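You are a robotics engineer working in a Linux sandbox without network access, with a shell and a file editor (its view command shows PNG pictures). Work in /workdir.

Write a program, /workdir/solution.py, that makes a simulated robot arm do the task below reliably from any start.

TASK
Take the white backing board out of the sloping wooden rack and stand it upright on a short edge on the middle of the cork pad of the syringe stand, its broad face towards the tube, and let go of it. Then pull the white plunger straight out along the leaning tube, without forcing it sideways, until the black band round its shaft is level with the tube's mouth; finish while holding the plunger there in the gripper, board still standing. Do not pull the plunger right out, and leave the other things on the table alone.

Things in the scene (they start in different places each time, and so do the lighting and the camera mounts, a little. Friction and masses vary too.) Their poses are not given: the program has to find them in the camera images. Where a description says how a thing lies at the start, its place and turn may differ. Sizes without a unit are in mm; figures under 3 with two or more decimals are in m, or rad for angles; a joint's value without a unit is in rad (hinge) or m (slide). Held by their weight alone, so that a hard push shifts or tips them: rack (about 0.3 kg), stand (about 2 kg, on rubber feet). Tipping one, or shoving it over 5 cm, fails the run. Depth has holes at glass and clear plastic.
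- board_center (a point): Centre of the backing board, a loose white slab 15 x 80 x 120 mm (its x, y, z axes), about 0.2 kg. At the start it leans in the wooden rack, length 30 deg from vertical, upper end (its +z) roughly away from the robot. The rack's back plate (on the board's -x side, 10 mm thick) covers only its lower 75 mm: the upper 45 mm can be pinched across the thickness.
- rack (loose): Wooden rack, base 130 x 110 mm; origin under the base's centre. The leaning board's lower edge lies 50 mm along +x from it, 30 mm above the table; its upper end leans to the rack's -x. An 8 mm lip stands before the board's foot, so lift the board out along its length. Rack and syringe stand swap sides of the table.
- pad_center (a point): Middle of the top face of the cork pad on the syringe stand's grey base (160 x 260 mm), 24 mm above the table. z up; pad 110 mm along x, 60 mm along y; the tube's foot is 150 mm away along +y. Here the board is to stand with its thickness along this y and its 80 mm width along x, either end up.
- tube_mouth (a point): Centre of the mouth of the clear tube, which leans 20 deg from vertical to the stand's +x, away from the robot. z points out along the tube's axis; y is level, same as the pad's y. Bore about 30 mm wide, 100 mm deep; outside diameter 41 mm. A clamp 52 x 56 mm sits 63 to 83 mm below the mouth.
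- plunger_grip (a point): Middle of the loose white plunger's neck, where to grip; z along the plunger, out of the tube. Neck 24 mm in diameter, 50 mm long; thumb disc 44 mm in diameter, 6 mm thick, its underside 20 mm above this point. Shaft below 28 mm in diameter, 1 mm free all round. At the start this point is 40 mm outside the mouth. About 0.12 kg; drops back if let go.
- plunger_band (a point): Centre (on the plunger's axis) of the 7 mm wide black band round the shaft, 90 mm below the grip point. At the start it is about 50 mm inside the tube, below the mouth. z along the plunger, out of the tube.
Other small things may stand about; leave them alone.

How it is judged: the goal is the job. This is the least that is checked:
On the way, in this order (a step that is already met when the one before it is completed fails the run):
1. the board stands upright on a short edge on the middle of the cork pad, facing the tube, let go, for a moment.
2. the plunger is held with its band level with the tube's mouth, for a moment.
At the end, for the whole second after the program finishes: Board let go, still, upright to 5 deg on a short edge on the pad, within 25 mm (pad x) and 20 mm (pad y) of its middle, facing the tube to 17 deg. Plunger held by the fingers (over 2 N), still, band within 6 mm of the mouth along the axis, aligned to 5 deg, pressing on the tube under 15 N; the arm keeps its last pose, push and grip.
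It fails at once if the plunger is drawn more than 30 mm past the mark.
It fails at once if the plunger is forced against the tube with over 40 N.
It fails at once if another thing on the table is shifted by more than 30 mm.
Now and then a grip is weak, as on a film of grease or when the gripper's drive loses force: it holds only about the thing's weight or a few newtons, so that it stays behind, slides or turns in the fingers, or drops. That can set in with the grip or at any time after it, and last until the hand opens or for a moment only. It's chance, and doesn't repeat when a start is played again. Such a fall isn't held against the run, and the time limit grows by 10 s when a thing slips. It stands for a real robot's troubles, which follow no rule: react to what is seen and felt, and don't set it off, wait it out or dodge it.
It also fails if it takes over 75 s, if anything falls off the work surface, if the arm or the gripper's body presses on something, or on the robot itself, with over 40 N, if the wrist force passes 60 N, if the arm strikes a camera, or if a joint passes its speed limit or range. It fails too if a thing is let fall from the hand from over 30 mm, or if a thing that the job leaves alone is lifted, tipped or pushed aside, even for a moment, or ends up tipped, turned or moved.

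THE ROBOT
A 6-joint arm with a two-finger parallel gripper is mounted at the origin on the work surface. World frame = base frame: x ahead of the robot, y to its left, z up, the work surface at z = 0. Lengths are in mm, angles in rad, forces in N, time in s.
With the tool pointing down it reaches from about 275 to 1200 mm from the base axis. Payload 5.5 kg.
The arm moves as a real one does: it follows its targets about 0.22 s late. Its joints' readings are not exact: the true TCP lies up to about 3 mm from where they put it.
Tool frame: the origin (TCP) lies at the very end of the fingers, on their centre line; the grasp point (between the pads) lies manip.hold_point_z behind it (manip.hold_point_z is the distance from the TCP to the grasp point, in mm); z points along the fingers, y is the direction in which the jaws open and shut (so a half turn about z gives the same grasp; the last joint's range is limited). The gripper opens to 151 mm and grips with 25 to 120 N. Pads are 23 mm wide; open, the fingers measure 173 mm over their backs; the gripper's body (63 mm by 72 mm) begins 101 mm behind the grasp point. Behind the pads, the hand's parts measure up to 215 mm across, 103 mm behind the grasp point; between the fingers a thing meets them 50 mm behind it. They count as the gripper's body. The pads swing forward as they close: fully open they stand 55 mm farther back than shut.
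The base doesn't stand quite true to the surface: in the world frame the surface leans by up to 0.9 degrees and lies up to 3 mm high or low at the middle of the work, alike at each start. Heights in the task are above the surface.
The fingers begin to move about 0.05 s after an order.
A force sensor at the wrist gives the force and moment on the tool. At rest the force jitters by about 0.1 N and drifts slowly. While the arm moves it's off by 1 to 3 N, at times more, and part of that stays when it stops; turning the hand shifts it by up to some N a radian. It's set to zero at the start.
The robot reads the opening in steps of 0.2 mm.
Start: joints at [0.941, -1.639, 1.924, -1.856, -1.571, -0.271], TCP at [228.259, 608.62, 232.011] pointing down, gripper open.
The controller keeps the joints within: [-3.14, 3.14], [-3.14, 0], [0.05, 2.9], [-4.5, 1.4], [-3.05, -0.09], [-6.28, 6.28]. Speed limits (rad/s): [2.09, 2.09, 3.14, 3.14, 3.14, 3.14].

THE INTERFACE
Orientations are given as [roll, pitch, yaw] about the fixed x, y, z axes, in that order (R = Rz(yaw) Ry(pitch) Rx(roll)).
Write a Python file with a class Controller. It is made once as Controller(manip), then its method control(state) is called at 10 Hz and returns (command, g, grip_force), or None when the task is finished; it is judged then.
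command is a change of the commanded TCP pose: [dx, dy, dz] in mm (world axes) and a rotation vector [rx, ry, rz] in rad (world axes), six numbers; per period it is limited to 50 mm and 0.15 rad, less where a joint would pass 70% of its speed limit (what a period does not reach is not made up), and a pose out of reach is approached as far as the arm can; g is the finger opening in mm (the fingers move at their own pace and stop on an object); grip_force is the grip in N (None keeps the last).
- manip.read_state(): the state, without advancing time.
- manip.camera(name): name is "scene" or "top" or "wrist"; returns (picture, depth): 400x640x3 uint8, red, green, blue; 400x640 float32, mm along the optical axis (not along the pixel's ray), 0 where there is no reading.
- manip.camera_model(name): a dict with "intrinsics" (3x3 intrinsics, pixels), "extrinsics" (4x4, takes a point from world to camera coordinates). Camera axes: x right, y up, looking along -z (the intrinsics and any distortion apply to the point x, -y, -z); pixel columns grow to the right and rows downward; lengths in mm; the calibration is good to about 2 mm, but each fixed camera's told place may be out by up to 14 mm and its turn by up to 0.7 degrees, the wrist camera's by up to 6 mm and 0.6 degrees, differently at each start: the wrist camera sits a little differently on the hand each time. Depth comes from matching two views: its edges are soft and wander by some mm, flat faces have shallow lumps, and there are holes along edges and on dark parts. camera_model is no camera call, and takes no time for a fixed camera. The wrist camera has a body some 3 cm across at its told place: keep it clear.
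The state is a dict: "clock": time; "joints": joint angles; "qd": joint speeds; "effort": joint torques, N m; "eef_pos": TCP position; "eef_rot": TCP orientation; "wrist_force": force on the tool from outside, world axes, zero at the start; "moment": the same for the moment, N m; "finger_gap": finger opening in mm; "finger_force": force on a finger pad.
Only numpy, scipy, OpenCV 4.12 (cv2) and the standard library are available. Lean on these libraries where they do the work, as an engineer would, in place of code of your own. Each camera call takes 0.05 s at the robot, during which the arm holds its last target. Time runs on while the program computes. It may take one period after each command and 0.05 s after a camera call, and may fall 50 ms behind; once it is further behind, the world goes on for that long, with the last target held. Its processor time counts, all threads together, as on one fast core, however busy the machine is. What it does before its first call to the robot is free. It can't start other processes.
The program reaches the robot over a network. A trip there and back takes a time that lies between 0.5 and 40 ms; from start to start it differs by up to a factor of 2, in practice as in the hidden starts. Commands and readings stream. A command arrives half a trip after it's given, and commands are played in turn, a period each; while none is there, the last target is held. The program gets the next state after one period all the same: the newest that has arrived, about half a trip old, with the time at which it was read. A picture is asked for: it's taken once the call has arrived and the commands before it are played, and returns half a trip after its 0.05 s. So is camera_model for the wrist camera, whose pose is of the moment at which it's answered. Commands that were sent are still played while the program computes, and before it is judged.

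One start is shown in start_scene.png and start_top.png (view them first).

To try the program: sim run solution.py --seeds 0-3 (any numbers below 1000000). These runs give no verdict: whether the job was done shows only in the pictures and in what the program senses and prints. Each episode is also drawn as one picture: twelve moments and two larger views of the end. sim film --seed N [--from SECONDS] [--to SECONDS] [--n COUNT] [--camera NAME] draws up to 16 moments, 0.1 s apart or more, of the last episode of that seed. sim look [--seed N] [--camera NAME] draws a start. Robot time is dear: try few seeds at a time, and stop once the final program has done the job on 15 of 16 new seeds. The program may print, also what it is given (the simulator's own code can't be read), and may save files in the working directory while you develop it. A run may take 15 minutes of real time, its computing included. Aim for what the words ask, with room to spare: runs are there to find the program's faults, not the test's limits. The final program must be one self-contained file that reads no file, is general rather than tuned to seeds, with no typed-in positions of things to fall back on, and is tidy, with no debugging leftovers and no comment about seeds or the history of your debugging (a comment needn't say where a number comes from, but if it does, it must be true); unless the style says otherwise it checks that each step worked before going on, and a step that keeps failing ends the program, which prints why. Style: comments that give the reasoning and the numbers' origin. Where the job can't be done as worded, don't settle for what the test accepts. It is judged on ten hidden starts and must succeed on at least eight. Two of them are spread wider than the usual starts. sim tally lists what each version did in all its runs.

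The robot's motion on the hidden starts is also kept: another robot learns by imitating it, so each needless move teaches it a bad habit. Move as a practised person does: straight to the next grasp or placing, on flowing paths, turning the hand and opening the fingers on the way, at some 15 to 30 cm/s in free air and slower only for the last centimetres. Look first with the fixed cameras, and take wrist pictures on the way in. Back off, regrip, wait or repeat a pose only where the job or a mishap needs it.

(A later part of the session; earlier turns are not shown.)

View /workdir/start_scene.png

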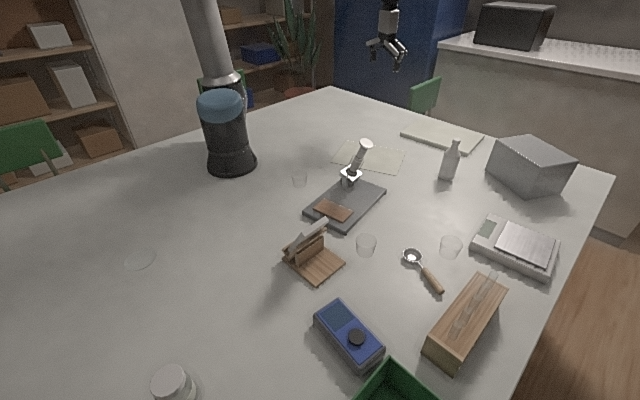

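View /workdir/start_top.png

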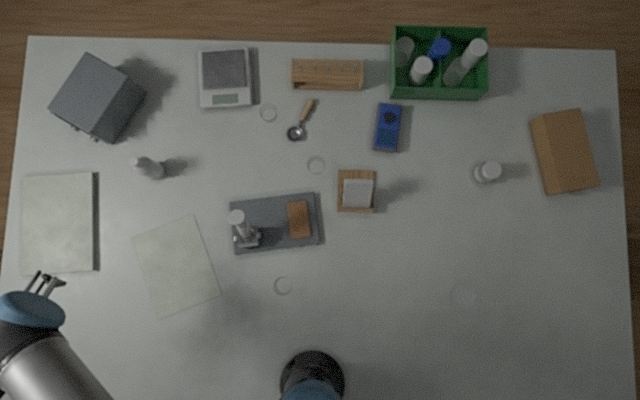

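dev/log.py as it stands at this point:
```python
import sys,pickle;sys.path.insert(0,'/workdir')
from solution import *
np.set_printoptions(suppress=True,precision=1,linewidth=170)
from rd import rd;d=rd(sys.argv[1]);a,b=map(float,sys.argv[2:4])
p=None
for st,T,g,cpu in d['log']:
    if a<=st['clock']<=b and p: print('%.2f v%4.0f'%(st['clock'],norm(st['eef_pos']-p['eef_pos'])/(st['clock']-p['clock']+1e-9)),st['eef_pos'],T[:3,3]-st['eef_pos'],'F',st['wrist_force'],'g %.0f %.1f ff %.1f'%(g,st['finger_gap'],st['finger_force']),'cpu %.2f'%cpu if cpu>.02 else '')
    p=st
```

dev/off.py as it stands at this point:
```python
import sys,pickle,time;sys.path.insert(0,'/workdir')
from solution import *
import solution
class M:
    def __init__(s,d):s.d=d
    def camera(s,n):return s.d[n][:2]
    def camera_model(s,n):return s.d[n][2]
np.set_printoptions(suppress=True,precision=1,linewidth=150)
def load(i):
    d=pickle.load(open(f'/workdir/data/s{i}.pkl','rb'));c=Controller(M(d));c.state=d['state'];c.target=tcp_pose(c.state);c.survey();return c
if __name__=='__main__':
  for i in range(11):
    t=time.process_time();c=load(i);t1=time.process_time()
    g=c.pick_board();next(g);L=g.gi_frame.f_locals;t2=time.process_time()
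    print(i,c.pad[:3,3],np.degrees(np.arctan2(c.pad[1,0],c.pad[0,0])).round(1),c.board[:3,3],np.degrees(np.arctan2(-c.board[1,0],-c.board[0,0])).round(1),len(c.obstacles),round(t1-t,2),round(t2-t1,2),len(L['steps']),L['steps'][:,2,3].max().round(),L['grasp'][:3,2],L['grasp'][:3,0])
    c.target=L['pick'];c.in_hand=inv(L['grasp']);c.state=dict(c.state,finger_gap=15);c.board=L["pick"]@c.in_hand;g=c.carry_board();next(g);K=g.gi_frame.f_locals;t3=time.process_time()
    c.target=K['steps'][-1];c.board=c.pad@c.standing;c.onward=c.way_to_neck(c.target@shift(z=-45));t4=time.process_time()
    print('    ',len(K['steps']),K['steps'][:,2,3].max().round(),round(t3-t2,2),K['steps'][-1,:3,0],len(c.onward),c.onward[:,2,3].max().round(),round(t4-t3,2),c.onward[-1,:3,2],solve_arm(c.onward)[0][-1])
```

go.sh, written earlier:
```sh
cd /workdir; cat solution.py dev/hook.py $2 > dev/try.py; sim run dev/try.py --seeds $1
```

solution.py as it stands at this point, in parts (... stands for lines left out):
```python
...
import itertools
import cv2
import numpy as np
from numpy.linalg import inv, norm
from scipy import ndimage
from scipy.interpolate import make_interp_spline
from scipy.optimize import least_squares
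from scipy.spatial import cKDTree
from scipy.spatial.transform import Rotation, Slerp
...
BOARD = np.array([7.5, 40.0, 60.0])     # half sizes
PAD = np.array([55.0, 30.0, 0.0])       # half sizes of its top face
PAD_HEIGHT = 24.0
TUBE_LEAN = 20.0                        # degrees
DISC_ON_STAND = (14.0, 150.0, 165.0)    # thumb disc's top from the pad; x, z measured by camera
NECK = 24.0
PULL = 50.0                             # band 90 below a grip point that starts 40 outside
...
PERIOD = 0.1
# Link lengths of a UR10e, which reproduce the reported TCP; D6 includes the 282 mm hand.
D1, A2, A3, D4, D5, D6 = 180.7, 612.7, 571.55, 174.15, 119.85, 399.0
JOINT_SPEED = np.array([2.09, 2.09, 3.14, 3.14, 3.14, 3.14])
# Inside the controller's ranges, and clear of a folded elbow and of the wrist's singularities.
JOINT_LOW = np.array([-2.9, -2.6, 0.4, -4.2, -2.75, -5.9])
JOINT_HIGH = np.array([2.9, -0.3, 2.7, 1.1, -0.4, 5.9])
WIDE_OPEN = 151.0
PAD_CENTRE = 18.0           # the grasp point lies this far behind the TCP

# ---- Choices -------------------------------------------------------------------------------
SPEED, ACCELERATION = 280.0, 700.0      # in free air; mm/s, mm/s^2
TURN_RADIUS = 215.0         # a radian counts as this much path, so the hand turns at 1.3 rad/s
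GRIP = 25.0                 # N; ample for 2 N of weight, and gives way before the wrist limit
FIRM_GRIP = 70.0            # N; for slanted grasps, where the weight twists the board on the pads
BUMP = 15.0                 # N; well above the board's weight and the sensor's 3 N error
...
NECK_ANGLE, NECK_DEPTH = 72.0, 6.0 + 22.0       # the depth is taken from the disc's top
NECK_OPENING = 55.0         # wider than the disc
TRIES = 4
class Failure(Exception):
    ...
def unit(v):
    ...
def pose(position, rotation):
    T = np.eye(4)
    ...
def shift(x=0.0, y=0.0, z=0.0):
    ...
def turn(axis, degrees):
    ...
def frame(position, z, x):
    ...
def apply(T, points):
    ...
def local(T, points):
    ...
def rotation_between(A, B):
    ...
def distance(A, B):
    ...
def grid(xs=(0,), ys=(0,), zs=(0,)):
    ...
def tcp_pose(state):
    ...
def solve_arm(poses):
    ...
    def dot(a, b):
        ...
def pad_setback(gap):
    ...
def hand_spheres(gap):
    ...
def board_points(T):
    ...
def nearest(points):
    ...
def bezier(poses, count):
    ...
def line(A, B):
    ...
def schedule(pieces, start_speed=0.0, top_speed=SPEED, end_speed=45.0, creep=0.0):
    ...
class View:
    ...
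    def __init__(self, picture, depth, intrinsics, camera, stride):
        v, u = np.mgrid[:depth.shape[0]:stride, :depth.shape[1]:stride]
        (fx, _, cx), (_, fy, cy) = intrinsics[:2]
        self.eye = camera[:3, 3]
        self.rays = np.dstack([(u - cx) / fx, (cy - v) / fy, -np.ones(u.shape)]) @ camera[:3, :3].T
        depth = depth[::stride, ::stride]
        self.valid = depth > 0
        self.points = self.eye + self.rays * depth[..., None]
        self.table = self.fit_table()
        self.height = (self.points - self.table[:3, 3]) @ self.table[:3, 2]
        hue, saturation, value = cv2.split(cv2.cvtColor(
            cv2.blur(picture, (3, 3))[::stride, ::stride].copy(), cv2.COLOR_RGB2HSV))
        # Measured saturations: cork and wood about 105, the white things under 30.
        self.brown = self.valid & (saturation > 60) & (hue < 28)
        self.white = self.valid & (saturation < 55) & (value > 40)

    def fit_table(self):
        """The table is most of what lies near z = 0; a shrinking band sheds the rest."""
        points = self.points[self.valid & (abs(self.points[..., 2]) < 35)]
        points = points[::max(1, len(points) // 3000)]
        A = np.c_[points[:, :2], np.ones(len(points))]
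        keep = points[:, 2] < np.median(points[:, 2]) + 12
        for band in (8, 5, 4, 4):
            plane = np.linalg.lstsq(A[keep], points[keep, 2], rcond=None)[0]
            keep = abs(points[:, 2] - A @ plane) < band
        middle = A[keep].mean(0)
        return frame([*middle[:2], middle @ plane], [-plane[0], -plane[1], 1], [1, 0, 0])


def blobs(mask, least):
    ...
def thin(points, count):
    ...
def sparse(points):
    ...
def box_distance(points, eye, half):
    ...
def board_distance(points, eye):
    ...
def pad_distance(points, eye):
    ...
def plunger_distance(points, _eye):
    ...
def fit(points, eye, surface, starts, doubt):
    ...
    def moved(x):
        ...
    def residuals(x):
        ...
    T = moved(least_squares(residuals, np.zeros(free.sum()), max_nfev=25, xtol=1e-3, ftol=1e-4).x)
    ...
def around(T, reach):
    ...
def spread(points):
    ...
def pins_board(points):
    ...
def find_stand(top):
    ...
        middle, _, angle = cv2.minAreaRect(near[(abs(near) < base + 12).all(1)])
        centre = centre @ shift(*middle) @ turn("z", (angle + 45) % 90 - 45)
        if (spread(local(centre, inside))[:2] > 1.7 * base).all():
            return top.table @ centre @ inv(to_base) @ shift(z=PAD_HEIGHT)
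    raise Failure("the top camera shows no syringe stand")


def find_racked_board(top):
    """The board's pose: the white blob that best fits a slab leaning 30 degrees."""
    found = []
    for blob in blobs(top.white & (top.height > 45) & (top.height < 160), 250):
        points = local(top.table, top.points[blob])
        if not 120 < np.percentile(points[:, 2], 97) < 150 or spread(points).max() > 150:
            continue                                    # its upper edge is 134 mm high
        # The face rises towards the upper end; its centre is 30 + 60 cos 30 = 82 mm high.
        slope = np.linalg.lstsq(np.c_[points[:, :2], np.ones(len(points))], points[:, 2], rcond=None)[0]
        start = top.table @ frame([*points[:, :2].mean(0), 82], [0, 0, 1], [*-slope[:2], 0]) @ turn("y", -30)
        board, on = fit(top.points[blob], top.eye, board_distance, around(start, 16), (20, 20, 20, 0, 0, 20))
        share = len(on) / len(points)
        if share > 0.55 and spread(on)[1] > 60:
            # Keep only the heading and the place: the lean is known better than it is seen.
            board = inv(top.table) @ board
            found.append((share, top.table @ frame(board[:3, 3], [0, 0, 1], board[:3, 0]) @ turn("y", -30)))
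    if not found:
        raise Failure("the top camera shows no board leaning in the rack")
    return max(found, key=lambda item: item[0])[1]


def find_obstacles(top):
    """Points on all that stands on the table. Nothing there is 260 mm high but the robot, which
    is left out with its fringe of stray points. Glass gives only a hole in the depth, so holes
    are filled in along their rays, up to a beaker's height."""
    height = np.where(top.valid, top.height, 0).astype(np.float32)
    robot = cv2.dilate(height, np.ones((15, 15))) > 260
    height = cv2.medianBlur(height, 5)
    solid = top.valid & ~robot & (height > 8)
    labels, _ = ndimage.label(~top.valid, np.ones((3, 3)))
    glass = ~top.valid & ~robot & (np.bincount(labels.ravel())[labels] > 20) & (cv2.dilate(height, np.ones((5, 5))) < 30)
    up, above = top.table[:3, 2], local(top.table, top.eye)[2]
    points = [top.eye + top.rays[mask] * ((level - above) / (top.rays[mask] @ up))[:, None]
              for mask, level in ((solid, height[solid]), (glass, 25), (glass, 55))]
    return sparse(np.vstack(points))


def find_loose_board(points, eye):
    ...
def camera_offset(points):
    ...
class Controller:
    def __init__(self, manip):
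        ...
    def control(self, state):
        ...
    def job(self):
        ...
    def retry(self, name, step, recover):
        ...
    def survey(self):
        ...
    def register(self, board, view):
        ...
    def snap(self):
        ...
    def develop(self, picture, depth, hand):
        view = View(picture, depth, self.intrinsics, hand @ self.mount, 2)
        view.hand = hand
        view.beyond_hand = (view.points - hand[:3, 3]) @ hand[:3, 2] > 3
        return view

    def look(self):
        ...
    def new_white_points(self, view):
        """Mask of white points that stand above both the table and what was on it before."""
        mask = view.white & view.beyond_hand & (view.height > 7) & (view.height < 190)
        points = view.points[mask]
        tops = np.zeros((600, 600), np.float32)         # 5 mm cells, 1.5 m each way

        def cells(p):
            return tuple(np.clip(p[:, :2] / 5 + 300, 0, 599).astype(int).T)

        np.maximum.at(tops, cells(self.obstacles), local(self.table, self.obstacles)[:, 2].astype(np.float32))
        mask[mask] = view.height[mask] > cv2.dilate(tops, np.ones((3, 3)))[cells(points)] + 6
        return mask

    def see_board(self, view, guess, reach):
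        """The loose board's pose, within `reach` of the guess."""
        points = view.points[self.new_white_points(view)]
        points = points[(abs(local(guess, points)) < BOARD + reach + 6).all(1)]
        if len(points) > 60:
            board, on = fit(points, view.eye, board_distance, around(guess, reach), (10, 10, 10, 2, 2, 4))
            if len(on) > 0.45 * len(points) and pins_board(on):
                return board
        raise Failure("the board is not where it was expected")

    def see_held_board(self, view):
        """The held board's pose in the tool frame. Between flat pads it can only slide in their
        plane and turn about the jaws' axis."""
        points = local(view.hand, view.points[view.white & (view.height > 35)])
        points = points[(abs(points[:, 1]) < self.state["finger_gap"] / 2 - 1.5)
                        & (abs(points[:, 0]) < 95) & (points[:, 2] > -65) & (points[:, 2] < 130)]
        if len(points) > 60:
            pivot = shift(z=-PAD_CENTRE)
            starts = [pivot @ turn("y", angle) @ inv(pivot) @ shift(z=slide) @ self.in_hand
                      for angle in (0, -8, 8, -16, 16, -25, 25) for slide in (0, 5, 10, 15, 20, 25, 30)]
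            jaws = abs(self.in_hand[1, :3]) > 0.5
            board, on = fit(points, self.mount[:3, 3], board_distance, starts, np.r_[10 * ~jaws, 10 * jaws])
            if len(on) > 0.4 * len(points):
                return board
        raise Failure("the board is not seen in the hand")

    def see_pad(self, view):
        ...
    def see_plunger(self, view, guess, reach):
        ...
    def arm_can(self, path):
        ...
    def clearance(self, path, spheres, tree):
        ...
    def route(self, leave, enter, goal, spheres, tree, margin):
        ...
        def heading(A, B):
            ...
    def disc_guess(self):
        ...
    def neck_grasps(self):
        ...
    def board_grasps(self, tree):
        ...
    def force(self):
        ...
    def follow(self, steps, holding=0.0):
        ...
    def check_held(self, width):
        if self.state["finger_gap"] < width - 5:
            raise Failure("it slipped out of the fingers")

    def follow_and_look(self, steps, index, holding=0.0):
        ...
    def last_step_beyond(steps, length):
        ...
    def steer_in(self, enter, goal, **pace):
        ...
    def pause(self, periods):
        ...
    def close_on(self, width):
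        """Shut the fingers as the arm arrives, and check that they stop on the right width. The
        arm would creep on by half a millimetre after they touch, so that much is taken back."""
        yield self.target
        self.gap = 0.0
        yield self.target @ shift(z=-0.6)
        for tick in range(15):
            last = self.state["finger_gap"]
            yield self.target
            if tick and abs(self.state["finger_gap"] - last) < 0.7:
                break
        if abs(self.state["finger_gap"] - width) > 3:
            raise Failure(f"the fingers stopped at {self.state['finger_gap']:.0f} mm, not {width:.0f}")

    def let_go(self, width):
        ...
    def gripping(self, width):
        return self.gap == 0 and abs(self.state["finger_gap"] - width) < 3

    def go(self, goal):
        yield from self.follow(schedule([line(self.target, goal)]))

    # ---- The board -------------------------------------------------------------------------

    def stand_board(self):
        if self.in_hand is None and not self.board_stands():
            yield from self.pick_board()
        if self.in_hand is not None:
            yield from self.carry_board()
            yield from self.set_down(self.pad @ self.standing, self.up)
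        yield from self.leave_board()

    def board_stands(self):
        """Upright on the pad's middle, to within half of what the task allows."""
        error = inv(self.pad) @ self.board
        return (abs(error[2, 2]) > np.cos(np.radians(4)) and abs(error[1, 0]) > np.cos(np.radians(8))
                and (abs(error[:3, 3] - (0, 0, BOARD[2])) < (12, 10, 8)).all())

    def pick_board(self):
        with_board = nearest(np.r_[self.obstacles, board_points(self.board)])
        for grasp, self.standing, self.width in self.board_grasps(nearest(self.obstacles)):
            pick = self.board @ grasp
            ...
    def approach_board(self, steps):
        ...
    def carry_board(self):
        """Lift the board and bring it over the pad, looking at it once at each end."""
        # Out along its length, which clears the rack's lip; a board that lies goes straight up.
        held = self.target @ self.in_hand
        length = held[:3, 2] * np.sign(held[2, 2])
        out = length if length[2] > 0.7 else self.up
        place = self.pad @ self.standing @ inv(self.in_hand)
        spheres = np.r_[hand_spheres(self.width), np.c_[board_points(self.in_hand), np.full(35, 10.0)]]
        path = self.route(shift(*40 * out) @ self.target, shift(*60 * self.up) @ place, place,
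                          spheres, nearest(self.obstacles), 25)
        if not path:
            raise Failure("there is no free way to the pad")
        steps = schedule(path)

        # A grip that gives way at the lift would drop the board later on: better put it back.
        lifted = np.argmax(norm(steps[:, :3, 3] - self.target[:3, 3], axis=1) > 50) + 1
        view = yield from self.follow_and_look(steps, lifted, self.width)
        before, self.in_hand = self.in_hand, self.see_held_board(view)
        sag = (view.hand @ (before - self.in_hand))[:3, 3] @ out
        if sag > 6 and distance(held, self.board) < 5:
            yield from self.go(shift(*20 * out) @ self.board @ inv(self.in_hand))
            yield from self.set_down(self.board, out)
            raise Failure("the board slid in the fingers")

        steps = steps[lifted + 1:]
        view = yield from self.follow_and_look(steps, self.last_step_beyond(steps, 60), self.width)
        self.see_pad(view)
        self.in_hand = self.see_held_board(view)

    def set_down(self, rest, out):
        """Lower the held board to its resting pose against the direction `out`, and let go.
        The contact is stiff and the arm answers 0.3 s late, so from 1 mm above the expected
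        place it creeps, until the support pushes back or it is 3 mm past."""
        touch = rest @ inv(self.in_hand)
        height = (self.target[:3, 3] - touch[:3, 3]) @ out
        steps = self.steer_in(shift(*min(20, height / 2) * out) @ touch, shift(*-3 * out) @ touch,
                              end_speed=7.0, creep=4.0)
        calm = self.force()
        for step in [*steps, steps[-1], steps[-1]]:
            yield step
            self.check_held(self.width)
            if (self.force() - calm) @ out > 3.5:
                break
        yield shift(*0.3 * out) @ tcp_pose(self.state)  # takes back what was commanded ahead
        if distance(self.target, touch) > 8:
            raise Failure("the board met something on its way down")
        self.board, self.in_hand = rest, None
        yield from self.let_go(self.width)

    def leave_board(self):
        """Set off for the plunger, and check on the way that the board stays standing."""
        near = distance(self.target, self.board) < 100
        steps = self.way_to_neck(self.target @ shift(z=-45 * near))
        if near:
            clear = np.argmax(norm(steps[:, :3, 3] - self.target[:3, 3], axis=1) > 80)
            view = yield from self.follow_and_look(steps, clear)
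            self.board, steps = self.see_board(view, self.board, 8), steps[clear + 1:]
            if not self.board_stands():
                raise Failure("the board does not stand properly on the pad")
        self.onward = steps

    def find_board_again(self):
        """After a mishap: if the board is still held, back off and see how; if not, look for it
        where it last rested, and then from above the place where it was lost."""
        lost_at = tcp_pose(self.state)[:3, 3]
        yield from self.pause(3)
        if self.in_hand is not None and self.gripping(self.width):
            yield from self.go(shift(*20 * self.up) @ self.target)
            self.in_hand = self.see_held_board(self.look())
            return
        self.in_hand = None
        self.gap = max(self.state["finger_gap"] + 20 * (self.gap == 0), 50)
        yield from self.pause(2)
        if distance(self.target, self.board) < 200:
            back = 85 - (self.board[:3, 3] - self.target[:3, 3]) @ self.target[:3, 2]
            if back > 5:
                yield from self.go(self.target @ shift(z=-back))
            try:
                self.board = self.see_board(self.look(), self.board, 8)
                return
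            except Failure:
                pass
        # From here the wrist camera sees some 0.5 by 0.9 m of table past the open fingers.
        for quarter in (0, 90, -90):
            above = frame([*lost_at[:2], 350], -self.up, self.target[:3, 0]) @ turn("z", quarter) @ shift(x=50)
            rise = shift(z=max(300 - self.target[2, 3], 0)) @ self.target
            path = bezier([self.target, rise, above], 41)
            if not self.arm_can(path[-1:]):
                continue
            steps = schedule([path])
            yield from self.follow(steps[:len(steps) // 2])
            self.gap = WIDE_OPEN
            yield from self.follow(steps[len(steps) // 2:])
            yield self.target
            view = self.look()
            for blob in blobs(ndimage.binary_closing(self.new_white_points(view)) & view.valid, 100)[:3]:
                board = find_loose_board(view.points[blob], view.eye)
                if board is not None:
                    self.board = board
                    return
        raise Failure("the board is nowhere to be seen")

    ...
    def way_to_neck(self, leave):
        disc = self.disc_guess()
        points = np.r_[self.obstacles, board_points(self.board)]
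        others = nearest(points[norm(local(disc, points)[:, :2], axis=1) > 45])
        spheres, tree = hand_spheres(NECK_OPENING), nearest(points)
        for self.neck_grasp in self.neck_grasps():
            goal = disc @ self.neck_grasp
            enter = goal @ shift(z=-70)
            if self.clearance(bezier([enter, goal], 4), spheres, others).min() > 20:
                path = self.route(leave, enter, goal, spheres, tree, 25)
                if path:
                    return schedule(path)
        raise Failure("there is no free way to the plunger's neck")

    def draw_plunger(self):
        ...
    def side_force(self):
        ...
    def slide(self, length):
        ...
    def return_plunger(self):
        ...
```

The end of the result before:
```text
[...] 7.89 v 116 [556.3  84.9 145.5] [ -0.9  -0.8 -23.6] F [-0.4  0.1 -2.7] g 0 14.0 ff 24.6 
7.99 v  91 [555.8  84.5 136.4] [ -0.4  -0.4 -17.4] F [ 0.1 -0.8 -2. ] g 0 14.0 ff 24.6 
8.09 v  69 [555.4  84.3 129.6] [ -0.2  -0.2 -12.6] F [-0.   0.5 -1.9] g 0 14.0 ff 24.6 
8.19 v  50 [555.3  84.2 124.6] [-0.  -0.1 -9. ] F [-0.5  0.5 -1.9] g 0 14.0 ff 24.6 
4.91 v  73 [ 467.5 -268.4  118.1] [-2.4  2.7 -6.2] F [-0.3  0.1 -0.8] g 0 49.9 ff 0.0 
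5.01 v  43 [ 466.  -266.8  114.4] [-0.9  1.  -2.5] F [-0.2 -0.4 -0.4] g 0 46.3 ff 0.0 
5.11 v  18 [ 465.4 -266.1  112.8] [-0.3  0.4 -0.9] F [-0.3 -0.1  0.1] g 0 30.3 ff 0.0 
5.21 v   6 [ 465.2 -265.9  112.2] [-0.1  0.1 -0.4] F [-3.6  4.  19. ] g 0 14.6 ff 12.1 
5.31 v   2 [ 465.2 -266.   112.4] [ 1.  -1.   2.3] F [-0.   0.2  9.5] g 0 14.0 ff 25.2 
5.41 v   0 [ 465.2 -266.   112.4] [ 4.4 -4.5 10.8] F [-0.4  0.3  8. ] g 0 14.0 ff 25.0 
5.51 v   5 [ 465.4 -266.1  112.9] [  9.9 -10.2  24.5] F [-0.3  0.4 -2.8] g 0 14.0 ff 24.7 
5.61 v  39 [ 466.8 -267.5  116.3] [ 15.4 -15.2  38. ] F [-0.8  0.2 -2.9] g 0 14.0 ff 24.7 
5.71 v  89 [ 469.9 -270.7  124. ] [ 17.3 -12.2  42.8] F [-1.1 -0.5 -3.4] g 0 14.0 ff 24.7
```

```bash
cd /workdir; cat > dev/drop.py <<'E'
_c=Controller.control
def _ctl(s,st):
    r=_c(s,st)
    if r is None: return r
    if s.in_hand is not None and st['finger_force']>15 and not hasattr(s,'t0'):
        s.t0=st['clock']+0.9+np.random.default_rng().uniform(0,1.9); s.note('drop at',s.t0)
    if hasattr(s,'t0') and 0<st['clock']-s.t0<.25: r=(r[0],22,r[2])
    return r
Controller.control=_ctl
_f=find_loose_board
def find_loose_board(p,e):
    b=_f(p,e); print('   loose',len(p),None if b is None else (b[:3,3].round(),b[2,:3].round(2))); return b
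E
sh dev/go.sh 13-16 dev/drop.py
```

```text
seed 13: ran (24.42 s, 0.17 s of it while the program computed)
  peaks (forces smoothed over 0.04 s; joint_speed as a share of its limit): {'wrist_N': 17.96, 'joint_speed': 0.55}
  printed:
      [0.0] 62_-35 pad [ 617.2 -351.4   42.5] board [470.2 209.   93.5] mount [  92.3  -15.7 -221.2] up [2.8 9.8]
      [2.5] board [ -0.4  12.9 -13.7   1.4  -0.3   2.4] dist 160.2
      [3.9] drop at 6.5
      [4.6] held [-0.   0.6 -0.7  0.4 -0.  -0. ]
      [7.0] pad [-2.7 -0.2 -0.5 -0.  -0.  -0.1] h 24.3
    7.0 s, standing the board: the board is not seen in the hand
       loose 866 (array([ 451., -313.,   13.]), array([ 1.  , -0.02, -0.  ]))
      [10.3] board [-2.  -0.8  1.7  0.4  0.6  0. ] dist 192.4
    12.3 s, standing the board: the board is not seen in the hand
      [13.0] held [ 0.4 -0.   1.7 -0.  -0.4  0. ]
      [13.7] held [-0.  -0.  -0.1 -0.  -0.1  0. ]
      [15.4] pad [-0.  0.  0.  0.  0. -0.] h 24.2
      [15.4] held [ 0.2  0.   0.1 -0.   0.3  0. ]
      [18.4] board [ 2.1 -1.7 -0.3 -0.7 -0.7  0.5] dist 71.8
      [20.2] disc [-0.9  2.1 -0.7] on stand [ 12.9 152.1 164.6] in hand [ 26.6 -10.6  52.3]
      [21.3] disc [ 1.6 -1.4 -0.9] on stand [ 13.7 150.9 163.6] in hand [ 26.2   0.4 -25. ]
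      [22.8] disc [ 1.6 -1.2 -2.1] on stand [ 30.3 151.2 209.5] in hand [ 26.    0.3 -25.3]
    Done: the board stands on the pad and the plunger is held at its band.
seed 14: ran (19.82 s, 0.16 s of it while the program computed)
  peaks (forces smoothed over 0.04 s; joint_speed as a share of its limit): {'wrist_N': 9.66, 'joint_speed': 0.54}
  printed:
      [0.0] 55_-25 pad [ 553.2 -250.1   32.2] board [555.2 217.7  80.8] mount [  95.   -13.8 -223. ] up [12.8 11.8]
      [2.8] board [-6.4 15.1  2.5 -0.5 -0.4 -0.9] dist 144.2
      [4.0] drop at 5.0
      [4.6] held [-0.  -0.9 -0.1 -0.1  0.  -0. ]
    5.4 s, standing the board: it slipped out of the fingers
       loose 424 (array([552.,  35.,  40.]), array([ 0.  , -1.  , -0.01]))
      [8.4] board [ 0.4  1.7 -2.6 -0.5 -1.1 -1.1] dist 188.2
      [10.2] held [-0.  -0.8 -0.3  0.5  0.  -0. ]
      [12.4] pad [0. 0. 0. 0. 0. 0.] h 25.7
      [12.4] held [-0.  -0.1 -0.2 -0.1  0.  -0. ]
      [14.8] board [ 0.2 -0.7  2.4  0.5  1.5 -0.5] dist 70.1
      [15.6] disc [-6.   3.9  1.9] on stand [  9.  153.9 168.9] in hand [ 47.8 -38.8  77.8]
      [16.7] disc [ 0.4  0.  -1.8] on stand [  8.4 153.5 167.4] in hand [ 24.9  -0.  -26.3]
      [18.2] disc [ 0.4  0.6 -2.7] on stand [ 25.2 154.  213.5] in hand [ 25.   -0.2 -26.2]
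    Done: the board stands on the pad and the plunger is held at its band.
seed 15: ran (26.15 s, 0.31 s of it while the program computed)
  peaks (forces smoothed over 0.04 s; joint_speed as a share of its limit): {'wrist_N': 21.72, 'joint_speed': 0.54}
  printed:
      [0.0] 60_22 pad [601.6 217.1  27. ] board [ 511.2 -112.3   84.9] mount [  91.1   -7.1 -220.3] up [17.7 13.7]
      [3.5] board [-1.1  4.3  1.9 -0.6 -0.2 -2.3] dist 148.9
      [4.8] drop at 6.6
      [5.5] held [ 0.   0.6 -1.1 -0.2 -0.   0. ]
      [7.0] pad [ 0.1  0.5  1.6 -0.  -0.   0. ] h 24.2
      [7.0] held [ -0.   -1.6 -89.7   0.2   0.    0. ]
    7.1 s, standing the board: it slipped out of the fingers
       loose 847 (array([445., 280.,   9.]), array([ 1.  , -0.01,  0.02]))
      [10.5] board [ 0.  -0.9 -4.4 -0.5 -0.3  0.4] dist 173.9
    11.8 s, standing the board: the fingers stopped at 77 mm, not 80
       loose 1076 (array([446., 281.,   8.]), array([ 1.  , -0.01,  0.02]))
      [16.6] board [ 1.  -1.8 -4.2 -0.1 -0.1  0.5] dist 156.0
    17.9 s, standing the board: the fingers stopped at 77 mm, not 80
       loose 1075 (array([446., 282.,   8.]), array([ 1.  , -0.01,  0.01]))
      [22.8] board [-3.8 -1.3 -3.8  0.4  0.2 -0.3] dist 144.7
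    24.7 s, standing the board: the board is not seen in the hand
    Stopped: standing the board failed 4 times
seed 16: ran (18.68 s, 0.29 s of it while the program computed)
  peaks (forces smoothed over 0.04 s; joint_speed as a share of its limit): {'wrist_N': 25.91, 'joint_speed': 0.33}
  printed:
      [0.0] 53_-36 pad [ 529.4 -356.5   34.8] board [599.2 263.7  78.2] mount [  95.2  -11.6 -220.6] up [10.1 18.6]
      [2.8] board [-7.  -9.1  5.4  0.2 -0.8  1.3] dist 135.7
      [4.0] drop at 6.5
      [4.7] held [-0.  -0.2 -0.8  0.2 -0.  -0. ]
    6.9 s, standing the board: it slipped out of the fingers
       loose 1403 (array([ 675., -143.,    9.]), array([ 1.  , -0.  ,  0.02]))
      [10.3] board [-0.1  0.2  0.5  0.7  0.   0.6] dist 143.4
    11.6 s, standing the board: the fingers stopped at 77 mm, not 80
      [12.9] board [ 0.1  0.4 -0.3 -0.7  0.   0.2] dist 76.3
    14.4 s, standing the board: the fingers stopped at 77 mm, not 80
      [15.7] board [ 0.  -0.3 -0.5  0.2  0.  -0.2] dist 76.2
    17.2 s, standing the board: the fingers stopped at 77 mm, not 80
    Stopped: standing the board failed 4 times
seed 13 drawn, picture: /workdir/pics/film_39_13.png
seed 14 drawn, picture: /workdir/pics/film_39_14.png
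seed 15 drawn, picture: /workdir/pics/film_39_15.png
seed 16 drawn, picture: /workdir/pics/film_39_16.png
4 run
```

```bash
cd /workdir; sim film --seed 13 --from 6.5 --to 20 --n 16; python3 dev/log.py 62_-35 10.8 18.3; python3 dev/log.py 60_22 23.5 25
```

View /workdir/pics/part_0_13.png

```text
picture: /workdir/pics/part_1_13.png
10.83 v 205 [ 491.7 -317.7   46.2] [-28.7   2.4 -34.5] F [ 0.3  0.5 -1.1] g 115 115.0 ff 0.0 
10.93 v 167 [ 481.3 -316.8   33.2] [-22.    1.8 -25.9] F [0.1 0.4 0.2] g 115 115.0 ff 0.0 
11.03 v 130 [ 473.  -316.1   23.3] [-15.5   1.3 -18.1] F [ 0.3  0.9 -0.6] g 115 115.0 ff 0.0 
11.13 v  97 [ 466.7 -315.6   15.9] [ -9.2   0.7 -10.7] F [ 0.4  0.1 -0.5] g 115 115.0 ff 0.0 
11.23 v  68 [ 462.3 -315.2   10.7] [-4.4  0.4 -5.1] F [ 0.8  0.4 -0.4] g 0 115.0 ff 0.0 
11.33 v  41 [ 459.6 -315.     7.6] [-1.7  0.1 -2.1] F [ 0.4  0.4 -0.3] g 0 112.3 ff 0.0 
11.43 v  17 [ 458.5 -314.9    6.3] [-0.6  0.  -0.7] F [ 0.7  0.2 -0.3] g 0 96.8 ff 0.0 
11.53 v   6 [ 458.1 -314.8    5.9] [-0.2 -0.  -0.3] F [ 0.8 -1.8 -0.2] g 0 80.6 ff 0.0 
11.63 v   7 [ 458.4 -315.2    6.4] [-0.5  0.3 -0.8] F [ 3.4  3.  16.1] g 0 77.2 ff 77.7 
11.73 v   0 [ 458.4 -315.2    6.4] [-0.5  0.3  2.5] F [ 3.7  3.2 16.7] g 0 77.2 ff 77.8 
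11.83 v   0 [ 458.4 -315.2    6.4] [-0.5  0.4 12.5] F [ 3.7  2.9 15. ] g 0 77.2 ff 77.7 
11.93 v   5 [ 458.1 -315.     6.8] [-0.2  0.4 28.6] F [ 1.1  0.1 -2.3] g 0 77.2 ff 79.2 
12.03 v  35 [ 457.7 -314.6   10.3] [ 1.   0.1 45.9] F [ 1.   0.4 -4. ] g 0 77.2 ff 79.3 
12.13 v  86 [ 457.7 -314.5   18.9] [ 6.5 -1.4 53.7] F [ 0.8  0.4 -3. ] g 0 77.2 ff 79.3 
12.32 v 133 [ 458.7 -314.8   43.2] [ 5.6 -1.1 29.4] F [ 0.4  0.5 -1.6] g 0 77.2 ff 79.3 
12.42 v 113 [ 460.1 -315.    54.4] [ 4.1 -1.  18.2] F [ 0.3  0.8 -1.3] g 0 77.2 ff 79.3 
12.52 v  97 [ 462.4 -315.6   63.8] [ 1.8 -0.3  8.7] F [ 1.   0.2 -0.8] g 0 77.2 ff 79.3 
12.62 v  50 [ 463.5 -315.8   68.7] [ 0.8 -0.1  6.9] F [ 0.7  0.2 -1.6] g 0 77.2 ff 79.3 
12.72 v  22 [ 463.9 -315.9   70.9] [ 0.4  0.  12.5] F [ 0.6  0.4 -2.1] g 0 77.2 ff 79.3 
12.82 v  18 [ 464.1 -315.8   72.7] [ 0.2  0.1 16.9] F [ 0.7  0.4 -2.4] g 0 77.2 ff 79.3 
12.92 v  35 [ 464.1 -315.7   76.1] [ 0.2  0.  16.4] F [ 0.7  0.4 -2.5] g 0 77.2 ff 79.3 
13.02 v  52 [ 464.2 -315.7   81.3] [ 0.1  0.1 14.7] F [ 0.6  0.1 -1.8] g 0 77.2 ff 79.3 cpu 0.03
13.19 v  44 [ 464.4 -315.8   89. ] [-0.   0.2 17.5] F [ 0.5 -0.1 -1.6] g 0 77.2 ff 79.3 
13.29 v  29 [ 464.3 -315.7   91.9] [ 0.1  0.2 32.1] F [ 0.6  0.3 -2.3] g 0 77.2 ff 79.3 
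13.39 v  49 [ 464.2 -315.5   96.8] [ 1.1  0.1 46.5] F [ 0.4  0.  -3.1] g 0 77.2 ff 79.3 
13.49 v  94 [ 464.2 -315.4  106.2] [ 6.2 -1.3 48.9] F [ 0.1  0.4 -3.2] g 0 77.2 ff 79.3 
13.67 v 135 [ 465.3 -315.7  129.7] [11.7 -2.8 32. ] F [ 1.3  0.1 -1.9] g 0 77.2 ff 79.3 
13.77 v 104 [ 466.7 -315.9  140. ] [18.6 -4.9 27. ] F [ 1.4  0.5 -1.9] g 0 77.2 ff 79.3 
13.87 v 101 [ 470.4 -316.7  149.4] [24.5 -6.6 22. ] F [ 0.8  0.5 -1.3] g 0 77.2 ff 79.3 
13.97 v  95 [ 476.  -318.   156.9] [27.9 -7.8 17.8] F [ 0.9  0.7 -1.7] g 0 77.2 ff 79.3 
14.07 v  94 [ 483.1 -319.7  162.8] [29.3 -8.4 14.6] F [ 0.3  0.8 -1.1] g 0 77.2 ff 79.3 
14.17 v  96 [ 491.2 -321.6  167.6] [29.4 -8.7 12.1] F [ 0.8  1.6 -2. ] g 0 77.2 ff 79.4 
14.27 v  94 [ 499.6 -323.7  171.3] [29.  -8.8 10.3] F [ 0.3  0.7 -2. ] g 0 77.2 ff 79.4 
14.37 v  92 [ 507.9 -325.9  174.3] [28.5 -8.8  9. ] F [ 1.4  0.5 -1.6] g 0 77.2 ff 79.4 
14.47 v  88 [ 516.2 -327.9  176.7] [28.2 -8.9  8.1] F [ 0.3 -0.  -1.9] g 0 77.2 ff 79.4 
14.57 v  86 [ 524.3 -330.   178.8] [28.1 -9.   7.2] F [ 0.9  0.4 -1.7] g 0 77.2 ff 79.5 
14.67 v  85 [ 532.3 -332.1  180.6] [28.3 -9.2  6.4] F [ 0.1  0.2 -1.6] g 0 77.2 ff 79.5 
14.77 v  84 [ 540.3 -334.1  182.2] [28.9 -9.5  5.5] F [-0.1  0.8 -1.4] g 0 77.2 ff 79.5 
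14.87 v  85 [ 548.4 -336.2  183.6] [ 29.9 -10.    4.1] F [-0.7  0.2 -1.8] g 0 77.2 ff 79.5 
14.97 v  86 [ 556.7 -338.4  184.7] [ 30.9 -10.4   1.9] F [ 0.4 -0.4 -1.9] g 0 77.2 ff 79.5 
15.07 v  90 [ 565.3 -340.7  185.6] [ 30.2 -10.3  -1.6] F [-0.6 -1.1 -1.6] g 0 77.2 ff 79.5 
15.17 v  93 [ 574.3 -343.2  185.8] [27.2 -9.5 -6.7] F [-0.7 -0.1 -1.3] g 0 77.2 ff 79.5 
15.27 v  93 [ 583.1 -346.   185.1] [ 22.9  -8.  -17. ] F [ 0.  -1.2 -1.3] g 0 77.2 ff 79.5 
15.44 v  78 [ 595.3 -350.3  181.1] [ 13.5  -4.6 -27.5] F [-0.2 -0.5 -2.3] g 0 77.2 ff 79.5 
15.54 v  64 [ 600.  -352.1  177. ] [  8.   -2.7 -39.6] F [-0.3 -0.5 -1.4] g 0 77.2 ff 79.5 
15.64 v  93 [ 603.9 -353.6  168.7] [  3.   -1.  -42.7] F [ 0.1 -1.1 -2.1] g 0 77.2 ff 79.5 
15.74 v 123 [ 606.3 -354.4  156.6] [  0.2  -0.1 -38.9] F [ 0.5 -0.7 -2. ] g 0 77.2 ff 79.5 
15.84 v 131 [ 607.  -354.7  143.6] [ -0.5   0.  -31.6] F [ 0.1 -0.2 -2. ] g 0 77.2 ff 79.5 
15.94 v 115 [ 606.9 -354.6  132. ] [ -0.4  -0.1 -24.2] F [-0.2 -0.2 -2.9] g 0 77.2 ff 79.5 
16.04 v  92 [ 606.7 -354.6  122.8] [ -0.2  -0.1 -17.9] F [ 0.4 -0.3 -1.8] g 0 77.2 ff 79.5 
16.14 v  70 [ 606.5 -354.6  115.8] [ -0.   -0.1 -13. ] F [ 0.6 -0.7 -2.5] g 0 77.2 ff 79.5 
16.24 v  51 [ 606.5 -354.6  110.7] [ 0.  -0.1 -9.3] F [-0.3 -0.5 -2.6] g 0 77.2 ff 79.5 
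16.34 v  37 [ 606.4 -354.6  107. ] [ 0.  -0.1 -6.6] F [ 0.  -0.2 -2.5] g 0 77.2 ff 79.5 
16.44 v  27 [ 606.4 -354.6  104.3] [ 0.1 -0.1 -4.7] F [ 0.2  0.  -2.1] g 0 77.2 ff 79.5 
16.54 v  19 [ 606.4 -354.7  102.4] [ 0.1 -0.1 -3.5] F [ 0.  -0.1 -2.2] g 0 77.2 ff 79.5 
16.64 v  14 [ 606.4 -354.7  101. ] [ 0.1 -0.1 -2.8] F [ 0.2 -0.1 -2. ] g 0 77.2 ff 79.5 
16.74 v  10 [ 606.4 -354.7  100. ] [ 0.1 -0.1 -2.5] F [ 0.3 -0.3 -2.2] g 0 77.2 ff 79.5 
16.84 v   8 [ 606.4 -354.7   99.1] [ 0.1 -0.1 -2.3] F [-0.1 -0.2 -0.7] g 0 77.2 ff 79.5 
16.94 v   4 [ 606.5 -354.7   98.8] [0.  0.  0.3] F [-1.6 -0.1 10. ] g 0 77.2 ff 80.0 
17.04 v   2 [ 606.6 -354.8   98.5] [-0.1  0.1  0.5] F [-3.4  0.  17.9] g 110 77.2 ff 80.3 
17.14 v   1 [ 606.6 -354.9   98.6] [-0.1  0.1  0.5] F [ 0.4 -0.5 -1.5] g 110 79.9 ff 8.7 
17.24 v   1 [ 606.5 -354.8   98.5] [-0.8 -2.5  2.9] F [-0.1 -0.2  0.3] g 110 95.4 ff 0.0 
17.34 v   3 [ 606.5 -354.8   98.8] [ -3.2 -10.    9.4] F [ 0.4 -0.  -0.2] g 110 109.6 ff 0.0 
17.44 v  10 [ 606.2 -355.4   99.6] [ -6.8 -22.   20. ] F [ 0.1  0.2 -0.5] g 110 110.0 ff 0.0 
17.54 v  40 [ 605.3 -358.3  102.3] [-10.  -32.3  29.4] F [ 0.3  0.2 -0.9] g 110 110.0 ff 0.0 
17.64 v  90 [ 603.3 -364.8  108.2] [-10.6 -31.8  32.6] F [-0.1  0.6 -0.7] g 110 110.0 ff 0.0 
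17.74 v 136 [ 600.4 -374.7  117. ] [ -8.9 -20.   31. ] F [ 0.6 -0.9 -0.5] g 110 110.0 ff 0.0 
17.84 v 143 [ 597.3 -384.6  126.9] [-6.1 -2.4 27.5] F [-0.9 -1.4  0. ] g 110 110.0 ff 0.0 
17.94 v 113 [ 594.7 -390.7  136. ] [-3.3 16.  24.5] F [-0.2 -1.7 -0.4] g 110 110.0 ff 0.0 
18.04 v  82 [ 593.  -391.2  144. ] [-1.  31.5 22.5] F [ 1.1 -2.   0.4] g 110 110.0 ff 0.0 
18.14 v  86 [ 592.2 -386.4  151.2] [ 0.6 41.4 20.4] F [ 1.1 -2.3 -0.1] g 110 110.0 ff 0.0 
18.24 v 113 [ 592.2 -377.2  157.7] [ 1.5 46.5 18.4] F [ 1.1 -1.5 -0.4] g 110 110.0 ff 0.0 
23.55 v  89 [433.9 285.1   8.5] [ 7.5 -3.3 -9.8] F [ 0.1 -0.1 -0.1] g 115 115.0 ff 0.0 
23.65 v  63 [437.6 283.5   3.7] [ 3.5 -1.5 -4.5] F [ 0.2 -0.3  0.4] g 0 115.0 ff 0.0 
23.75 v  35 [439.6 282.6   1. ] [ 1.4 -0.6 -1.8] F [ 0.2 -0.5  0.2] g 0 111.2 ff 0.0 
23.85 v  16 [440.5 282.2  -0.2] [ 0.5 -0.2 -0.6] F [ 0.2 -0.5 -0.2] g 0 95.4 ff 0.0 
23.95 v   5 [440.8 282.   -0.6] [ 0.2 -0.  -0.2] F [-4.3  5.   7.3] g 0 79.5 ff 10.5 
24.05 v  10 [441.6 282.2   0. ] [-0.6 -0.2 -0.9] F [-3.9 -0.2 13. ] g 0 77.2 ff 76.8 
24.15 v   1 [441.7 282.2   0. ] [-0.6 -0.1  2.4] F [-3.8 -0.2 13.3] g 0 77.2 ff 76.8 
24.25 v   0 [441.7 282.2   0. ] [-0.4 -0.  12.2] F [-1.4 -0.2  9.9] g 0 77.2 ff 76.6 
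24.35 v   6 [441.2 282.1   0.4] [ 0.4  0.3 28.2] F [-0.3 -0.1 -1.8] g 0 77.0 ff 79.2 
24.45 v  37 [440.9 281.9   4.1] [ 1.7  0.5 45.1] F [ 0.  -0.  -2.9] g 0 77.0 ff 79.2 
24.55 v  88 [441.2 282.1  13. ] [ 7.1 -1.6 52.7] F [ 0.1  0.2 -2.8] g 0 77.0 ff 79.2 
24.71 v 136 [442.4 282.6  34.4] [ 5.9 -2.1 31.3] F [-0.1  0.2 -1. ] g 0 77.0 ff 79.2
```

```text
The path /workdir/pics/part_0_13.png does not exist. Please provide a valid path.
```

View /workdir/pics/part_1_13.png

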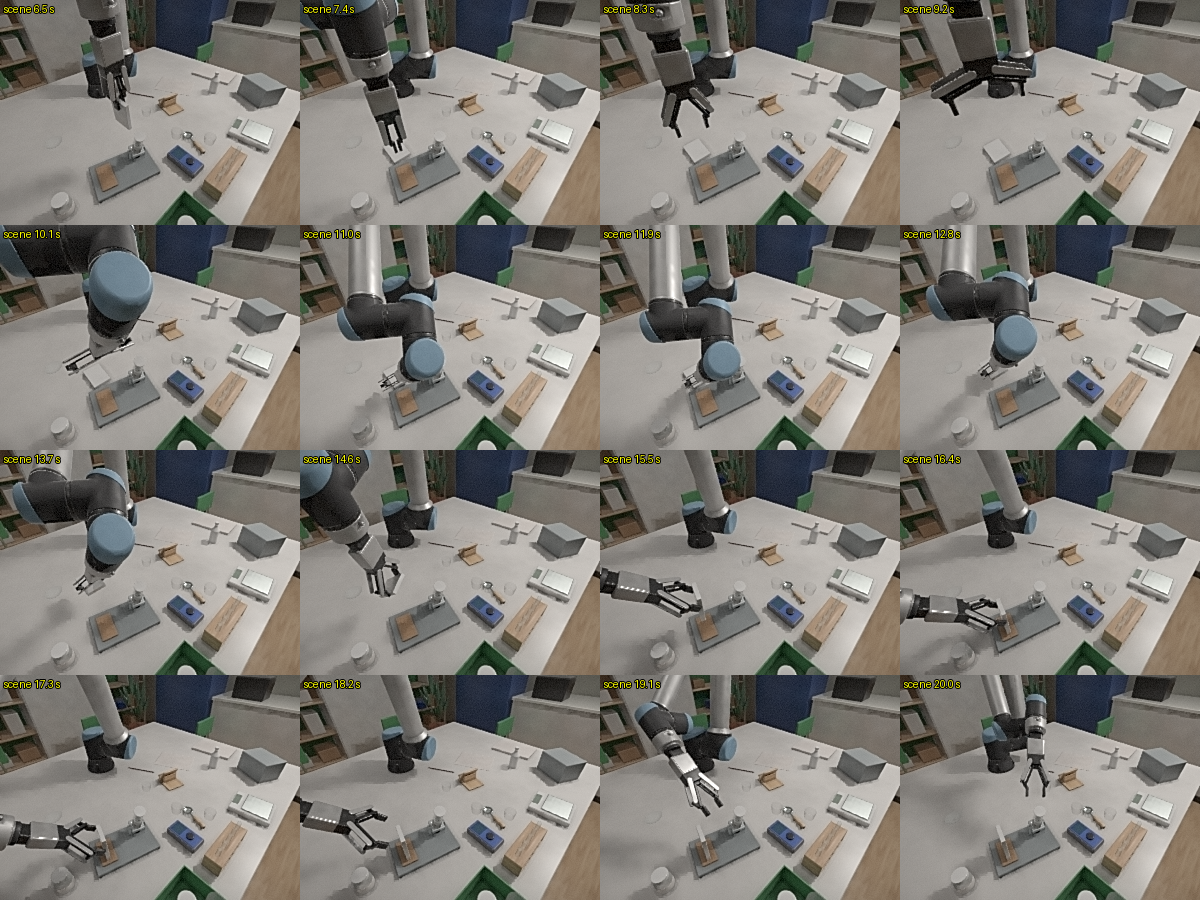

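```bash
cd /workdir; python3 - <<'E'
s=open('solution.py').read()
def rep(a,b):
    global s
    assert s.count(a)==1,(s.count(a),a);s=s.replace(a,b)
def between(a,b,new):
    global s
    i=s.index(a);j=s.index(b,i);s=s[:i]+new+s[j:]
between('def find_racked_board','def find_obstacles','''def find_racked_board(top):
    """The board's pose: a white ridge as high as its upper edge (30 + 120 cos 30 = 134 mm), from
    which a face of its size slopes down in some direction."""
    points = local(top.table, top.points)
    white = top.white & (top.height > 45) & (top.height < 146)
    hanging = turn("y", -30) @ shift(z=3 - BOARD[2])    # the board, from the ridge
    found = []
    for ridge in blobs(white & (top.height > 120), 50):
        if not 50 < spread(points[ridge]).max() < 110:
            continue
        middle = shift(*points[ridge][:, :2].mean(0), 131)
        near = top.points[white & (norm(points[..., :2] - middle[:2, 3], axis=-1) < 65)]
        starts = [top.table @ middle @ turn("z", heading) @ hanging for heading in range(0, 360, 8)]
        board, on = fit(near, top.eye, board_distance, starts, (20, 20, 20, 0, 0, 20))
        if len(on) > 0.55 * len(near) and (spread(on)[1:] > (60, 70)).all():
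            # Keep only the heading and the place: the lean is known better than it is seen.
            board = inv(top.table) @ board
            found.append((len(on), top.table @ frame(board[:3, 3], [0, 0, 1], board[:3, 0]) @ turn("y", -30)))
    if not found:
        raise Failure("the top camera shows no board leaning in the rack")
    return max(found, key=lambda item: item[0])[1]


''')
rep("(value > 40)","(value > 25)")
rep("keep = points[:, 2] < np.median(points[:, 2]) + 12","keep = points[:, 2] < np.percentile(points[:, 2], 25) + 12")
rep("mask = view.white & view.beyond_hand & (view.height > 7) & (view.height < 190)","mask = view.white & (view.height > 7)")
rep("view.beyond_hand = (view.points - hand[:3, 3]) @ hand[:3, 2] > 3","view.beyond_hand = (view.points - hand[:3, 3]) @ hand[:3, 2] > 3 - pad_setback(self.state[\"finger_gap\"])")
rep("points = view.points[self.new_white_points(view)]","points = view.points[self.new_white_points(view) & view.beyond_hand]")
rep("points = local(view.hand, view.points[view.white & (view.height > 35)])","points = local(view.hand, view.points[self.new_white_points(view) | view.white & (view.height > 45)])")
rep('''            if len(on) > 0.4 * len(points):
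''','''            between_pads = (abs(local(board, np.array([0, 0, -3 - pad_setback(self.width)]))) < BOARD + 5).all()
            if len(on) > 0.4 * len(points) and between_pads:
''')
rep('''            for blob in blobs(ndimage.binary_closing(self.new_white_points(view)) & view.valid, 100)[:3]:
''','''            self.see_pad(view)
            new = self.new_white_points(view) & view.beyond_hand & (view.height < 190)
            for blob in blobs(ndimage.binary_closing(new) & view.valid, 100)[:3]:
''')
rep('''        if self.state["finger_gap"] < width - 5:
''','''        if self.state["finger_gap"] < width - SQUASH:
''')
rep('''        if abs(self.state["finger_gap"] - width) > 3:
''','''        if not self.gripping(width):
''')
rep('''abs(self.state["finger_gap"] - width) < 3
''','''width - SQUASH <= self.state["finger_gap"] < width + 3
''')
rep("WIDE_OPEN = 151.0\n","WIDE_OPEN = 151.0\nSQUASH = 6.0                # twice the most by which a grip was seen to squash the pads\n")
rep("TRIES = 4","TRIES = 5")
between('    def stand_board','    def board_stands','''    def stand_board(self):
        """Do whatever is left to do: after a mishap the board may still be in the hand, or may
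        have landed on its place."""
        if self.in_hand is None and not self.board_stands():
            yield from self.pick_board()
        if self.in_hand is not None:
            offset = local(self.pad @ self.standing, (self.target @ self.in_hand)[:3, 3])
            if norm(offset[:2]) > 20 or abs(offset[2]) < 15:
                yield from self.carry_board()
            yield from self.set_down(self.pad @ self.standing, self.up)
        yield from self.leave_board()

''')
between('    def set_down','    def leave_board','''    def set_down(self, rest, out):
        """Lower the held board to its resting pose against the direction `out`, and let go.
        The contact is stiff and the arm answers 0.3 s late, so from 1 mm above the expected
        place it creeps, until the support pushes back or it is 3 mm past."""
        touch = rest @ inv(self.in_hand)
        height = (self.target[:3, 3] - touch[:3, 3]) @ out
        steps = self.steer_in(shift(*min(20, height / 2) * out) @ touch, shift(*-3 * out) @ touch,
                              end_speed=7.0, creep=4.0)
        calm, weakest = self.force(), self.state["finger_force"]
        for step in [*steps, steps[-1], steps[-1]]:
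            yield step
            self.check_held(self.width)
            if (self.force() - calm) @ out > 3.5:
                break
            weakest = min(weakest, self.state["finger_force"])
            if self.state["finger_force"] > weakest + 2.5 and distance(tcp_pose(self.state), touch) > 10:
                # The fingers have bitten afresh, so the board may hang lower and land too fast.
                yield tcp_pose(self.state)
                raise Failure("the grip faltered")
        yield shift(*0.3 * out) @ tcp_pose(self.state)  # takes back what was commanded ahead
        if distance(self.target, touch) > 8:
            raise Failure("the board met something on its way down")
        self.board, self.in_hand = rest, None
        yield from self.let_go(self.width)

''')
rep("spheres, tree = hand_spheres(NECK_OPENING), nearest(points)","spheres, tree = np.r_[hand_spheres(self.gap), hand_spheres(NECK_OPENING)], nearest(points)")
open('solution.py','w').write(s)
E
OMP_NUM_THREADS=1 python3 dev/off.py | grep -v '^ '
cat > dev/wide.py <<'E'
from off import *
import collections,time
rng=np.random.default_rng(1);res=collections.Counter();worst=0
c0=load(1);O=c0.obstacles
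lp=local(c0.pad,O);st=(abs(lp[:,0])<100)&(abs(lp[:,1]-75)<160)
rk=norm((O-c0.board[:3,3])[:,:2],axis=1)<110
for n in range(300):
    c=Controller(None);c.__dict__.update({k:v for k,v in c0.__dict__.items() if k!='script'})
    side=rng.choice([-1,1]);sx,sy,syaw=rng.uniform(400,720),side*rng.uniform(80,330)-75,rng.uniform(-30,30)
    rx,ry,ryaw=rng.uniform(340,740),-side*rng.uniform(90,380),rng.uniform(-65,65)
    Ms=shift(sx,sy,c0.pad[2,3])@turn('z',syaw+15)@shift(*-c0.pad[:3,3]);Mr=shift(rx,ry,c0.board[2,3])@turn('z',ryaw)@shift(*-c0.board[:3,3])
    c.pad=Ms@c0.pad;c.board=Mr@c0.board
    l=local(c.pad,c.board[:3,3])
    if abs(l[0])<160 and abs(l[1]-75)<220: continue
    R=O[~st&~rk];lp=local(c.pad,R);R=R[~((abs(lp[:,0])<110)&(abs(lp[:,1]-75)<160))&(norm((R-c.board[:3,3])[:,:2],axis=1)>110)]
    c.obstacles=np.r_[R,apply(Ms,O[st]),apply(Mr,O[rk])];stage='pick'
    try:
        t=time.process_time()
        g=c.pick_board();next(g);L=g.gi_frame.f_locals;c.target=L['pick'];c.in_hand=inv(L['grasp']);c.state=dict(c.state,finger_gap=15)
        tag='plain' if abs(L['grasp'][2,2])>.99 else 'slant%d'%c.width;stage='carry';t1=time.process_time()
        g=c.carry_board();next(g);K=g.gi_frame.f_locals;t2=time.process_time()
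        c.target=K['steps'][-1];c.board=c.pad@c.standing;stage='neck';c.gap=45;o=c.way_to_neck(c.target@shift(z=-45));t3=time.process_time()
        if max(t2-t1,t3-t2)>.2: print('slow',np.round([t1-t,t2-t1,t3-t2],2),np.round([sx,sy,syaw,rx,ry,ryaw]))
    except Failure as e: tag=stage+str(e)
    res[tag]+=1
    if tag!='plain':print(tag,np.round([sx,sy,syaw,rx,ry,ryaw]))
print(res)
E
OMP_NUM_THREADS=1 python3 dev/wide.py
```

```text
slant15 [ 717.  226.   30.  721. -284.  -25.]
slant15 [ 451.  152.   26.  704. -336.  -28.]
slant15 [ 521.  180.  -27.  708. -338.  -47.]
Counter({'plain': 287, 'slant15': 3})
Traceback (most recent call last):
  File "/workdir/dev/off.py", line 15, in <module>
    print(i,c.pad[:3,3],np.degrees(np.arctan2(c.pad[1,0],c.pad[0,0])).round(1),c.board[:3,3],np.degrees(np.arctan2(-c.board[1,0],-c.board[0,0])).round(1),len(c.obstacles),round(t1-t,2),round(t2-t1,2),len(L['steps']),L['steps'][:,2,3].max().round(),L['grasp'][:3,2],L['grasp'][:3,0])
                                                                                                                                                                                                            ~^^^^^^^^^
KeyError: "local variable ''steps'' is not defined"
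```

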